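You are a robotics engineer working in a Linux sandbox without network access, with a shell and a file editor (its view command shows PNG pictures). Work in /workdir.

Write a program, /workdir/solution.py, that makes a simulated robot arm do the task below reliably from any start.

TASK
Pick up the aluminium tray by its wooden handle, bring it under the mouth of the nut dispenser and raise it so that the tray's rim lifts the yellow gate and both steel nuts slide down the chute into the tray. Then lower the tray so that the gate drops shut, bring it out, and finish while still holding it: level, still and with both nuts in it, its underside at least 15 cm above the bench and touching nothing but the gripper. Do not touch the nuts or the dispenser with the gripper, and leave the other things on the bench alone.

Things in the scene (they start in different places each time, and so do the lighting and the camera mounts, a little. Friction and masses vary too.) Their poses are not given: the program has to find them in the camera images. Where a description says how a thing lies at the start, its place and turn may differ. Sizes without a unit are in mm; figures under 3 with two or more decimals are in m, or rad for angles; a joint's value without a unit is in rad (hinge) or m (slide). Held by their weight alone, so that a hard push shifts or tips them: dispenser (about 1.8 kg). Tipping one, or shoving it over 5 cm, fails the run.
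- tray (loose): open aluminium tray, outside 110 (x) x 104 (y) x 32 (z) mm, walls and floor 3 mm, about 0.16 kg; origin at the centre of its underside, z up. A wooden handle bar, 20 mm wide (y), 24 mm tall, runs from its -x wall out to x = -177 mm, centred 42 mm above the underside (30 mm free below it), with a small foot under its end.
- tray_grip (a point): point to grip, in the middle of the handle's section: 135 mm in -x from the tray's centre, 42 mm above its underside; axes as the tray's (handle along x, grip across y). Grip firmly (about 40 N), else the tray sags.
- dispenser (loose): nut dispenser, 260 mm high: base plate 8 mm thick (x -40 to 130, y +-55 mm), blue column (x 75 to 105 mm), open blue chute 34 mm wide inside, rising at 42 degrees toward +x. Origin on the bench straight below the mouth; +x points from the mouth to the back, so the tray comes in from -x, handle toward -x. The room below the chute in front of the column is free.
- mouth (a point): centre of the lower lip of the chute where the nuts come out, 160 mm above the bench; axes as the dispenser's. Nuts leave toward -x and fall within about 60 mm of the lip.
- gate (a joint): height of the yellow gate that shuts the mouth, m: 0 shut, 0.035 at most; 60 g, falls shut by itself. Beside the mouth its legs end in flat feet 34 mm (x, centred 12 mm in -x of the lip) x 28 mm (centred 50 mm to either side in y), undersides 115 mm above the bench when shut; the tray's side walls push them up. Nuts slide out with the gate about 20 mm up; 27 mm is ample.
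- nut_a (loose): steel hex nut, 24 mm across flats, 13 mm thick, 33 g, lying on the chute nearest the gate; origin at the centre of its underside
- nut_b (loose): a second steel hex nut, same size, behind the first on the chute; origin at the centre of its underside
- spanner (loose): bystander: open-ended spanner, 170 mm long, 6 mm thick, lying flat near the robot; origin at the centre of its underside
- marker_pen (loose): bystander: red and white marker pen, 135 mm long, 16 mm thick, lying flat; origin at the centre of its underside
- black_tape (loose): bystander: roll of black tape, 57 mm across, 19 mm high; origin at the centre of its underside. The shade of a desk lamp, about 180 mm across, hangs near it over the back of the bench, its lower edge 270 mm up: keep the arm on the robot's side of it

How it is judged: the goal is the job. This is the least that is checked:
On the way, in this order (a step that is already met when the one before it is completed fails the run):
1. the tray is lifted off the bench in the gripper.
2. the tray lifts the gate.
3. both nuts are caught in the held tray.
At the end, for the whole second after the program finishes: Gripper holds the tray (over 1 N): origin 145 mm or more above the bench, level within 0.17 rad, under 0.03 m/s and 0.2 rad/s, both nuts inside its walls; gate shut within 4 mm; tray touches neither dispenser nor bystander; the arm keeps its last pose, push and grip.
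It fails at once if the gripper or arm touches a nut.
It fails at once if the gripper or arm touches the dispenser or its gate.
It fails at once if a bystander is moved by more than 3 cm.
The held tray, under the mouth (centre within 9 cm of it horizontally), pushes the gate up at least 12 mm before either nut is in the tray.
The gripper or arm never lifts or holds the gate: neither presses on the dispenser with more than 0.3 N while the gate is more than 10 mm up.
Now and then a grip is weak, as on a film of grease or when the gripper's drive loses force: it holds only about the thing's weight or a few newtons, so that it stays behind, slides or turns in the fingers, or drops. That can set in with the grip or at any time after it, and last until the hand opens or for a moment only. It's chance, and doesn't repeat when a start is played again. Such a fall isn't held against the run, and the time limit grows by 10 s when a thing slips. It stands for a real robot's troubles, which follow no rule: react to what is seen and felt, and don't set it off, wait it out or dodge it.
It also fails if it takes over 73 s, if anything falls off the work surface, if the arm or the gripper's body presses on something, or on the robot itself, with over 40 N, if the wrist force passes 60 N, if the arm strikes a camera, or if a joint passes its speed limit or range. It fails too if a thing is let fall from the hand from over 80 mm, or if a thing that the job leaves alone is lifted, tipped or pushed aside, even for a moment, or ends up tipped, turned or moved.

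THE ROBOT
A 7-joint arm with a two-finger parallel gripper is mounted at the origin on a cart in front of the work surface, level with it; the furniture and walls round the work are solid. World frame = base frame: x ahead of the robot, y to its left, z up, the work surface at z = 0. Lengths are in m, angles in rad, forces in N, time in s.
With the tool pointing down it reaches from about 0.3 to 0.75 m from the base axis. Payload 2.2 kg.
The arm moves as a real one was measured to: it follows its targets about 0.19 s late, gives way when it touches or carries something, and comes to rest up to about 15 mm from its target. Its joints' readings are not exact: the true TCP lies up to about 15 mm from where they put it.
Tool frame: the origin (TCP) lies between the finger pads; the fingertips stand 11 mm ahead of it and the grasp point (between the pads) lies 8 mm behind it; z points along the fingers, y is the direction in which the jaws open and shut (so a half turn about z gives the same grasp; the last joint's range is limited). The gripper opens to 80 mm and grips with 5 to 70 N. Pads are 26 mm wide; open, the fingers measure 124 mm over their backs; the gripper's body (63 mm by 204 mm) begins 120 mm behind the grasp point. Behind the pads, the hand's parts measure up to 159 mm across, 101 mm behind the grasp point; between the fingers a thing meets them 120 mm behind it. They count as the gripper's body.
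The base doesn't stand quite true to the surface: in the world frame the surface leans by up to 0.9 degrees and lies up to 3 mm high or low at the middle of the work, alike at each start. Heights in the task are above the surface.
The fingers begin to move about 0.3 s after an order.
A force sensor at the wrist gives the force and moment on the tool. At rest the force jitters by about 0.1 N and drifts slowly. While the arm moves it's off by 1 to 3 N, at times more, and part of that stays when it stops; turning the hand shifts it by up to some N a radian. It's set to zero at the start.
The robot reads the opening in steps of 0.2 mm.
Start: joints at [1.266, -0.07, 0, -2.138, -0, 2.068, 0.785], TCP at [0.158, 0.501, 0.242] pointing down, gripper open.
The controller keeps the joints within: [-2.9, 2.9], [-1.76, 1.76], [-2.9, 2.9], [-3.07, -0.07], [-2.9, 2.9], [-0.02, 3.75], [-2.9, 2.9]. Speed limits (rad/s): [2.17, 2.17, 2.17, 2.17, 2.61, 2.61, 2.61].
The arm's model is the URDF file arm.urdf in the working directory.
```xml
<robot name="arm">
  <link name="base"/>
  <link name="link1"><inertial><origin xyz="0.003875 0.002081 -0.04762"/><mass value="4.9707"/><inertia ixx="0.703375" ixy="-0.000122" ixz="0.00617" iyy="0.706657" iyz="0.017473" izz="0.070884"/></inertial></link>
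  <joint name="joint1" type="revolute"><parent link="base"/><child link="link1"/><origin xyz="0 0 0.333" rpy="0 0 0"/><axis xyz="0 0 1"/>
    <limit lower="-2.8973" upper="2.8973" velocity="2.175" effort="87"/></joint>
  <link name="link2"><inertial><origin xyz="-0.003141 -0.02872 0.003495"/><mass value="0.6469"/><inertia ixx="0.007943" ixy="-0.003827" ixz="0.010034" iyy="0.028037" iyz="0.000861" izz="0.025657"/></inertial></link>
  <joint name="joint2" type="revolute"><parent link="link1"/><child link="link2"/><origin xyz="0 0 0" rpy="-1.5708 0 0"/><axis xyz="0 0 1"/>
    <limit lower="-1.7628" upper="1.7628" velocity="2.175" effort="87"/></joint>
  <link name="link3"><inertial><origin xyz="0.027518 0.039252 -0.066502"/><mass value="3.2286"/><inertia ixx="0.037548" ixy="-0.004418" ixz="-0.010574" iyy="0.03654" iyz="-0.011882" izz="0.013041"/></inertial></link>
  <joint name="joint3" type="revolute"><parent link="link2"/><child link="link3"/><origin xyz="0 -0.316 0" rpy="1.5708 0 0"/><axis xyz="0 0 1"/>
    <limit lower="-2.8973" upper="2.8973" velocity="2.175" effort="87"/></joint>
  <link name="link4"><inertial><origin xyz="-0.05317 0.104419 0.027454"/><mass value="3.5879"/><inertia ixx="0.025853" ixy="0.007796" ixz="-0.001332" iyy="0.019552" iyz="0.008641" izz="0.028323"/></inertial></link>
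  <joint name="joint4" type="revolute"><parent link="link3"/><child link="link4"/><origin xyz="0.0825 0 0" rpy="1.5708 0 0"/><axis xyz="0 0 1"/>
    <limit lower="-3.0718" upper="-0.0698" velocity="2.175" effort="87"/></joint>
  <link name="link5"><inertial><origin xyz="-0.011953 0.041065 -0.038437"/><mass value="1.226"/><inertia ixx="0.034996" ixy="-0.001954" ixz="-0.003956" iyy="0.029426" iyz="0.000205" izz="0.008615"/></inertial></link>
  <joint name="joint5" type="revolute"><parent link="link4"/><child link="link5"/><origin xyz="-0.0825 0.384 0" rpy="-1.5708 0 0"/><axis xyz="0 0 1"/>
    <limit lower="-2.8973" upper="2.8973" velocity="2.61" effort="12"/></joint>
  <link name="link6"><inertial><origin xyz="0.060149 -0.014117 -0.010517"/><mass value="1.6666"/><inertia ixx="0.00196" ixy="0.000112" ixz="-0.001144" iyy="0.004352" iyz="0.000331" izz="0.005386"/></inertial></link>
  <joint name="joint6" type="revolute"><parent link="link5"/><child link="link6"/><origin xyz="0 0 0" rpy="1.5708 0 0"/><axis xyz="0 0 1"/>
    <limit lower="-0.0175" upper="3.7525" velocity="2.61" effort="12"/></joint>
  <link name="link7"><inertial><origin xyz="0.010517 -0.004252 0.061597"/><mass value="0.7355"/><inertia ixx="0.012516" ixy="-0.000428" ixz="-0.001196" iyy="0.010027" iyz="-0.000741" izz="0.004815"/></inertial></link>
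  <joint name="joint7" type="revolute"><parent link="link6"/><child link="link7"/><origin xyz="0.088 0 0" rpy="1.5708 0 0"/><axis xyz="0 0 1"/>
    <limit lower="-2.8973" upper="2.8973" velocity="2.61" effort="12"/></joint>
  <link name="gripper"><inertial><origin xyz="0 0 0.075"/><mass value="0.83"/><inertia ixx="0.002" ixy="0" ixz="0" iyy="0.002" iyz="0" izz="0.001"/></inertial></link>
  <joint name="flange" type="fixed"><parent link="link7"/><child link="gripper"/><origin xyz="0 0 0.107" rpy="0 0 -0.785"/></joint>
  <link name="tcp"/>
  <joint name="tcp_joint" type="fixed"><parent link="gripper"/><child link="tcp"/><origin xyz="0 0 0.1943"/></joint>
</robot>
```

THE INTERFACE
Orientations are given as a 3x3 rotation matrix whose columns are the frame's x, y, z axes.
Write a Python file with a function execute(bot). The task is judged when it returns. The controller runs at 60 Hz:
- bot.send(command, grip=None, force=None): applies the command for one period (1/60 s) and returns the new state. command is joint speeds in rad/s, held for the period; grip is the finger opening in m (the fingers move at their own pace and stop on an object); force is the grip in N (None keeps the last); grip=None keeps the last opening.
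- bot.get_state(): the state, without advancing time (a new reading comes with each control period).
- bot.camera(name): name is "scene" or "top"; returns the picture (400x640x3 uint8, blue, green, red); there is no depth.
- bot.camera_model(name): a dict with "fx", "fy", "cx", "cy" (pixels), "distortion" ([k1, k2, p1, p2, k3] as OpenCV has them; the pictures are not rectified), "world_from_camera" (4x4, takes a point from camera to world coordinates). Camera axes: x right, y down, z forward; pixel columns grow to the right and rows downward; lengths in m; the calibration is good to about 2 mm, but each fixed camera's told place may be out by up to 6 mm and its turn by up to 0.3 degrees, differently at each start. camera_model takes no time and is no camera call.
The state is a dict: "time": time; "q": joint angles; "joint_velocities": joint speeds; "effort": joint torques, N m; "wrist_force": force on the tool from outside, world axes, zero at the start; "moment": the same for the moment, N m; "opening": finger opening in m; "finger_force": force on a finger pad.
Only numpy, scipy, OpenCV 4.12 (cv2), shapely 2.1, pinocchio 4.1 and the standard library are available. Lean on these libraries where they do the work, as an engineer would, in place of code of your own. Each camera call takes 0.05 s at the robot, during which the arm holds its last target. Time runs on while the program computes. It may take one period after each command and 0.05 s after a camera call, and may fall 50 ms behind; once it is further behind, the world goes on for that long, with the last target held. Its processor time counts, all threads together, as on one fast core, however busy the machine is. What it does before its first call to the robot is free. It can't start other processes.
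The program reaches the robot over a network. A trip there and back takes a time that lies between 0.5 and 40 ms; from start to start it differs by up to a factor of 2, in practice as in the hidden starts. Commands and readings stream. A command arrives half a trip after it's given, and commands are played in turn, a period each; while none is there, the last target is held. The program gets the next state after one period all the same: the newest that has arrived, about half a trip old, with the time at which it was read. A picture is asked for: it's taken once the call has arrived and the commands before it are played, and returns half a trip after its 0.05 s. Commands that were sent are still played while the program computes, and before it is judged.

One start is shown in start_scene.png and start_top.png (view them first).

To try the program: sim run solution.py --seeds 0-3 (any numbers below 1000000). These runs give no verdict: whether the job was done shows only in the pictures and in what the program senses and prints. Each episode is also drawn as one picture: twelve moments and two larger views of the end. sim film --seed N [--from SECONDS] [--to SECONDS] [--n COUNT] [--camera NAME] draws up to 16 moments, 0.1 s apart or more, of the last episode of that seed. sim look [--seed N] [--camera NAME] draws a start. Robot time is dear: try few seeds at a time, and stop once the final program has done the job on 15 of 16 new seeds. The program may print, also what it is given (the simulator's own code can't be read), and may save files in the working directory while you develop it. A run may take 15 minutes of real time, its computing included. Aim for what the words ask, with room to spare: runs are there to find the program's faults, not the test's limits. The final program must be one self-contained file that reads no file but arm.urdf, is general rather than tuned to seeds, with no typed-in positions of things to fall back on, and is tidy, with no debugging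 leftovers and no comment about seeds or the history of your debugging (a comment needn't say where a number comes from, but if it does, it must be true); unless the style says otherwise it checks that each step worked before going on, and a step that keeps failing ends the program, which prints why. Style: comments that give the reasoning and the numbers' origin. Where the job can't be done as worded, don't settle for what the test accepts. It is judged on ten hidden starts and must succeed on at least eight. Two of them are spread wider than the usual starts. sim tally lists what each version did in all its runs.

View /workdir/start_scene.png

View /workdir/start_top.png

```bash
cd /workdir; ls -la; sim --help; sim run --help; sim look --help; sim film --help; nproc; python3 -V
```

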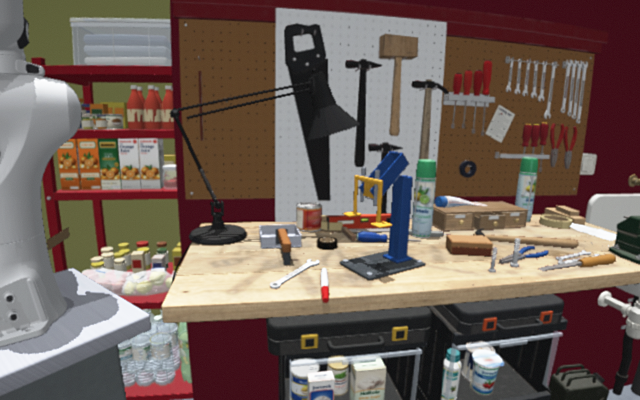

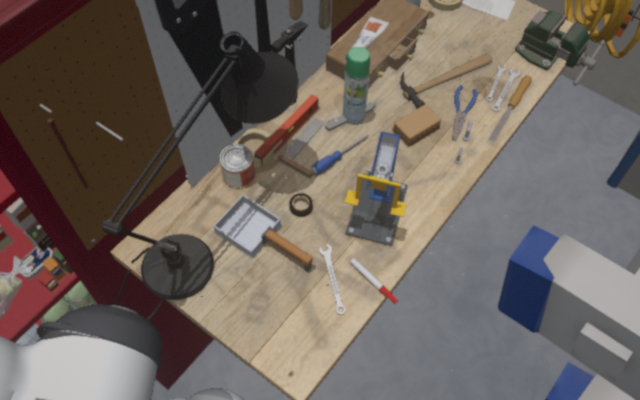

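```text
total 716
drwxr-xr-x  3 agent agent   4096 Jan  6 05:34 .
drwxr-xr-x 23 root  root    4096 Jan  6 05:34 ..
-rw-r--r--  1 agent agent   3568 Jan  1  1970 arm.urdf
drwxr-xr-x  2 agent agent   4096 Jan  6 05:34 pics
-rw-r--r--  1 agent agent 375798 Jan  1  1970 start_scene.png
-rw-r--r--  1 agent agent 335879 Jan  1  1970 start_top.png
usage: sim [-h] {run,look,film,tally} ...

positional arguments:
  {run,look,film,tally}

options:
  -h, --help            show this help message and exit
usage: sim run [-h] [--seeds SEEDS] [--film] program

positional arguments:
  program

options:
  -h, --help     show this help message and exit
  --seeds SEEDS
  --film
usage: sim look [-h] [--seed SEED] [--camera CAMERA]

options:
  -h, --help       show this help message and exit
  --seed SEED
  --camera CAMERA
usage: sim film [-h] [--seed SEED] [--from START] [--to STOP] [--n N]
                [--camera CAMERA]

options:
  -h, --help       show this help message and exit
  --seed SEED
  --from START
  --to STOP
  --n N
  --camera CAMERA
4
Python 3.13.15
```

```bash
cd /workdir; mkdir -p data; cat > probe.py <<'E'
import numpy as np, cv2, pickle, os, time
def execute(bot):
    d={}
    for n in ("scene","top"):
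        d[n]=[bot.camera(n) for _ in range(3)]; d[n+"_m"]=bot.camera_model(n)
    d["s"]=bot.get_state()
    k=len([f for f in os.listdir("data") if f.startswith("p")])
    pickle.dump(d,open("data/p%d_%d.pkl"%(k,os.getpid()),"wb"))
    np.set_printoptions(precision=4,suppress=True)
    print(k,d["scene_m"],d["top_m"],d["s"])
E
time sim run probe.py --seeds 0-1; ls data pics; sim look --seed 2; sim tally
```

```text
seed 0: ran (1.62 s)
  peaks (forces smoothed over 0.04 s; joint_speed as a share of its limit): {'wrist_N': 0.03, 'joint_speed': 0.0}
  printed:
    1 {'fx': 370.47169796271425, 'fy': 370.47169796271425, 'cx': 319.801387369436, 'cy': 199.6879270175021, 'distortion': array([-0.0853,  0.    ,  0.    ,  0.    ,  0.    ]), 'world_from_camera': array([[ 0.5618, -0.1991,  0.803 , -0.1436],
           [-0.8266, -0.0944,  0.5549, -0.7147],
           [-0.0346, -0.9754, -0.2176,  0.3155],
           [ 0.    ,  0.    ,  0.    ,  1.    ]])} {'fx': 641.8154998054868, 'fy': 641.8154998054868, 'cx': 325.2095393676537, 'cy': 201.82681527022984, 'distortion': array([-0.0635,  0.    ,  0.    ,  0.    ,  0.    ]), 'world_from_camera': array([[-0.1315, -0.8372,  0.5308, -0.1474],
           [-0.9913,  0.1132, -0.0671, -0.1337],
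           [-0.0039, -0.535 , -0.8449,  1.2463],
           [ 0.    ,  0.    ,  0.    ,  1.    ]])} {'time': 0.3167, 'q': array([ 1.266 , -0.0709, -0.    , -2.1385,  0.    ,  2.0679,  0.785 ]), 'joint_velocities': array([-0.0006, -0.0006,  0.0007,  0.0005,  0.0004, -0.0005, -0.0004]), 'effort': array([  0.0739, -27.7568,   0.0066,  22.5645,   0.5612,   2.3719,
            -0.0235]), 'wrist_force': array([-0.0399, -0.0825,  0.0044]), 'moment': array([-0.0032, -0.0001, -0.0025]), 'finger_force': 0.0, 'opening': 0.0805}
seed 1: ran (1.63 s)
  peaks (forces smoothed over 0.04 s; joint_speed as a share of its limit): {'wrist_N': 0.03, 'joint_speed': 0.0}
  printed:
    0 {'fx': 370.47169796271425, 'fy': 370.47169796271425, 'cx': 319.801387369436, 'cy': 199.6879270175021, 'distortion': array([-0.0853,  0.    ,  0.    ,  0.    ,  0.    ]), 'world_from_camera': array([[ 0.5645, -0.1875,  0.8039, -0.1275],
           [-0.8254, -0.1199,  0.5516, -0.6964],
           [-0.007 , -0.9749, -0.2224,  0.3183],
           [ 0.    ,  0.    ,  0.    ,  1.    ]])} {'fx': 641.8154998054868, 'fy': 641.8154998054868, 'cx': 325.2095393676537, 'cy': 201.82681527022984, 'distortion': array([-0.0635,  0.    ,  0.    ,  0.    ,  0.    ]), 'world_from_camera': array([[-0.1725, -0.8416,  0.5118, -0.1476],
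           [-0.9848,  0.1582, -0.0718, -0.1443],
           [-0.0205, -0.5164, -0.8561,  1.2418],
           [ 0.    ,  0.    ,  0.    ,  1.    ]])} {'time': 0.3333, 'q': array([ 1.266 , -0.0709, -0.    , -2.1385,  0.    ,  2.0679,  0.785 ]), 'joint_velocities': array([ 0.0003,  0.0002,  0.0002, -0.0002,  0.    , -0.0004,  0.0002]), 'effort': array([  0.0756, -27.75  ,   0.0132,  22.5464,   0.5726,   2.3574,
            -0.0374]), 'wrist_force': array([ 0.0233, -0.1266, -0.15  ]), 'moment': array([-0.0032,  0.0006, -0.0005]), 'finger_force': 0.0, 'opening': 0.0805}
2 run
data:
p0_900.pkl
p1_898.pkl

pics:
picture: /workdir/pics/look_1.png
version 1, probe.py: 2 runs, on seeds 0-1; peak wrist force 0 N, highest fall 0 mm, largest shift of a thing to be left alone 0 mm
The program as it stands hasn't run.

real	0m9.038s
user	0m0.029s
sys	0m0.000s
```

```bash
cd /workdir; mv data/p1_898.pkl data/s0.pkl; mv data/p0_900.pkl data/s1.pkl; cat > probe.py <<'E'
import numpy as np, cv2, pickle, os, time
def execute(bot):
    d={}
    for n in ("scene","top"):
        d[n]=[bot.camera(n) for _ in range(3)]; d[n+"_m"]=bot.camera_model(n)
    d["s"]=bot.get_state()
    f="data/p%d.pkl"%int(abs(d["top_m"]["world_from_camera"][0,3])*1e9)
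    pickle.dump(d,open(f,"wb"))
    print("FILE",f)
E
sim run probe.py --seeds 2-13 > o.txt; awk '/^seed/{s=$2; sub(":","",s)} /FILE/{print "mv",$2,"data/s" s ".pkl"}' o.txt | sh; ls data
cat > v.py <<'E'
import pickle,numpy as np,cv2
T=[];S=[]
for i in range(14):
    d=pickle.load(open(f"data/s{i}.pkl","rb"))
    T.append(d["top"][0][90:360,150:500]); S.append(d["scene"][0][120:330,170:520])
T+= [T[0]*0]*2;S+=[S[0]*0]*2
cv2.imwrite("t.png",np.vstack([np.hstack(T[i*4:i*4+4]) for i in range(4)]))
cv2.imwrite("s.png",np.vstack([np.hstack(S[i*4:i*4+4]) for i in range(4)]))
E
python3 v.py
```

View /workdir/t.png

View /workdir/s.png

```text
s0.pkl
s1.pkl
s10.pkl
s11.pkl
s12.pkl
s13.pkl
s2.pkl
s3.pkl
s4.pkl
s5.pkl
s6.pkl
s7.pkl
s8.pkl
s9.pkl
```

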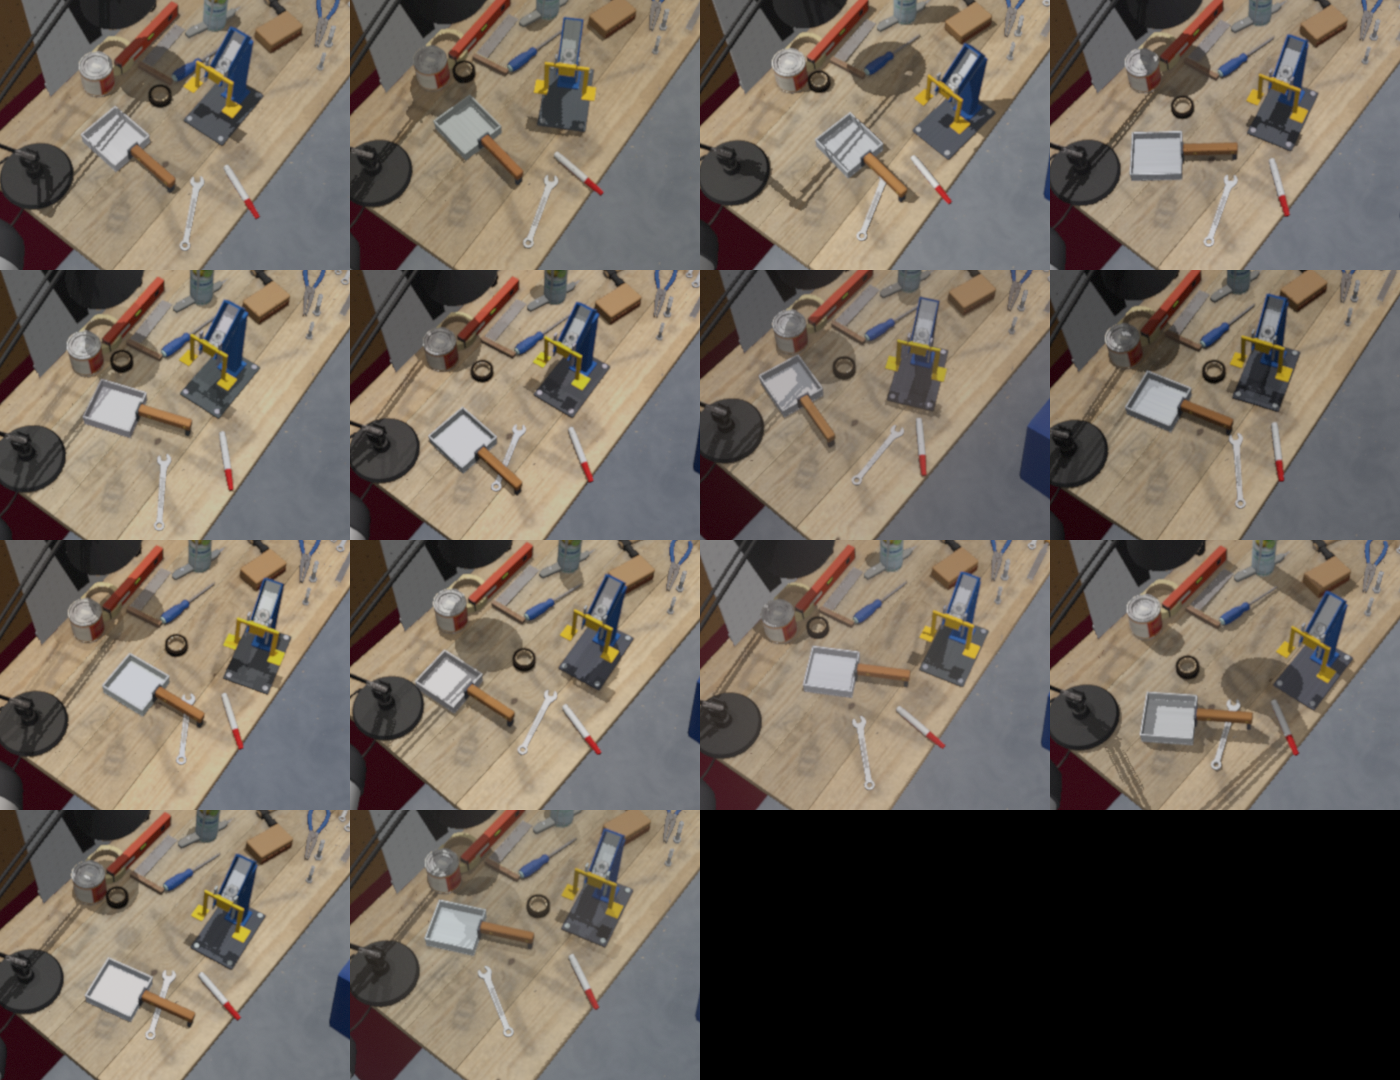

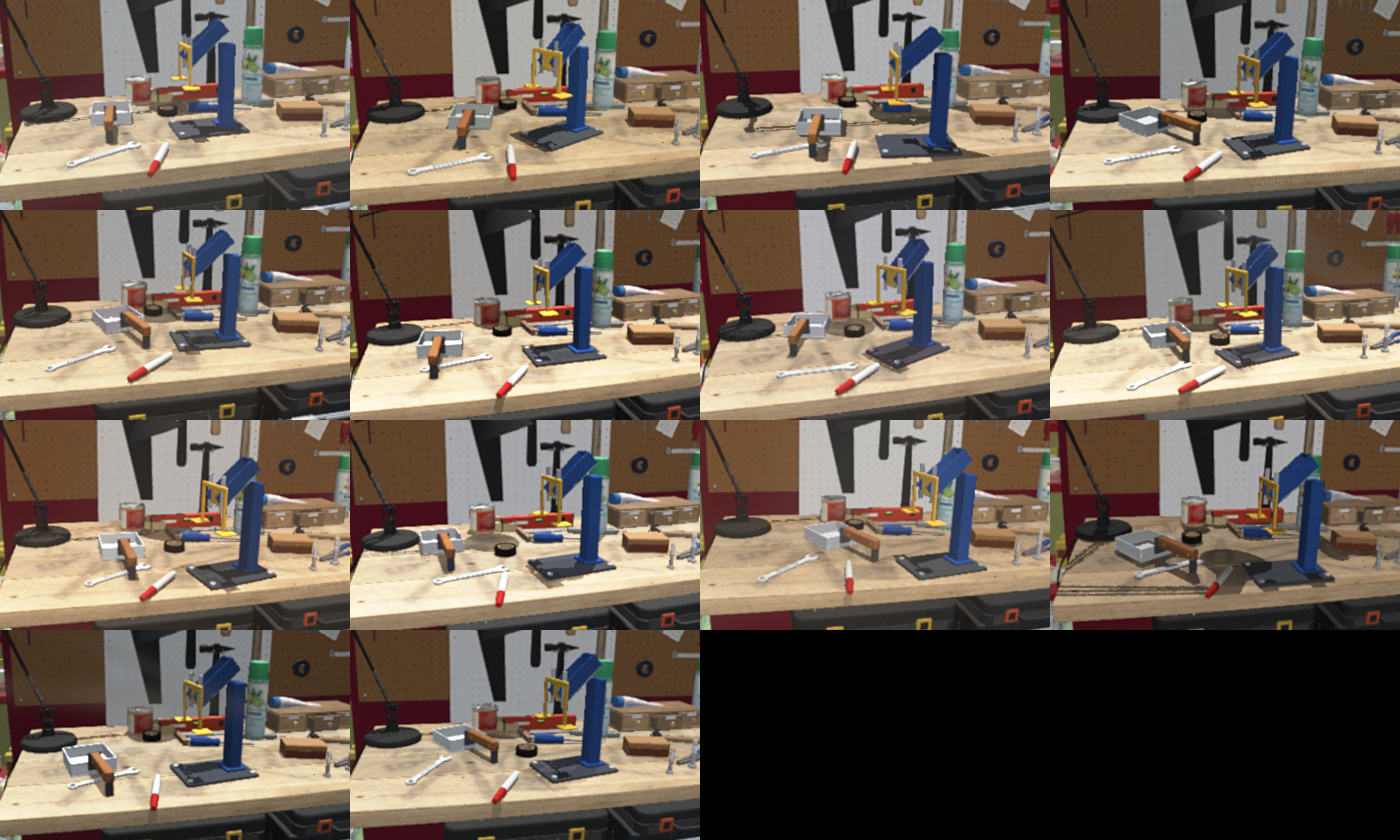

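```bash
cd /workdir; cat > v.py <<'E'
import pickle,numpy as np,cv2
def z(i,c,x,y,w,h,k):
    d=pickle.load(open(f"data/s{i}.pkl","rb"))
    im=np.mean(d[c],0).astype(np.uint8)
    return cv2.resize(im[y:y+h,x:x+w],None,fx=k,fy=k,interpolation=cv2.INTER_CUBIC)
cv2.imwrite("t.png",np.vstack([np.hstack([z(0,"top",320,110,110,130,6),z(1,"top",305,100,110,130,6)]),np.hstack([z(0,"scene",325,135,110,130,6),z(1,"scene",320,135,110,130,6)])]))
cv2.imwrite("s.png",np.vstack([np.hstack([z(0,"top",220,185,120,105,6),z(3,"top",225,195,120,105,6)]),np.hstack([z(0,"scene",230,195,120,80,6),z(3,"scene",225,205,120,80,6)])]))
d=pickle.load(open(f"data/s0.pkl","rb")); m=d["top_m"]
X,Y=np.meshgrid(np.arange(-0.1,1.1,0.001),np.arange(0.5,-0.7,-0.001))
P=np.stack([X,Y,X*0],-1).reshape(-1,3); W=m["world_from_camera"]
c=(P-W[:3,3])@W[:3,:3]; u=c[:,:2]/c[:,2:]; u*=1+m["distortion"][0]*(u**2).sum(1,keepdims=True)
u=(u*m["fx"]+[m["cx"],m["cy"]]).reshape(*X.shape,2).astype(np.float32)
b=cv2.remap(d["top"][0],u,None,cv2.INTER_LINEAR)
for k in range(0,1200,100):
    cv2.line(b,(k,0),(k,1200),(0,255,0),1);cv2.line(b,(0,k),(1200,k),(0,255,0),1)
    cv2.putText(b,"%.1f"%(k/1000-.1),(k,15),0,.5,(255,255,255));cv2.putText(b,"%.1f"%(.5-k/1000),(0,k),0,.5,(255,255,255))
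cv2.imwrite("b.png",b)
print(np.std(np.array(d["top"],float),0).mean(),np.std(np.array(d["scene"],float),0).mean())
E
python3 v.py
```

View /workdir/t.png

View /workdir/s.png

View /workdir/b.png

```text
0.49598920912200006 0.6897265652239183
```

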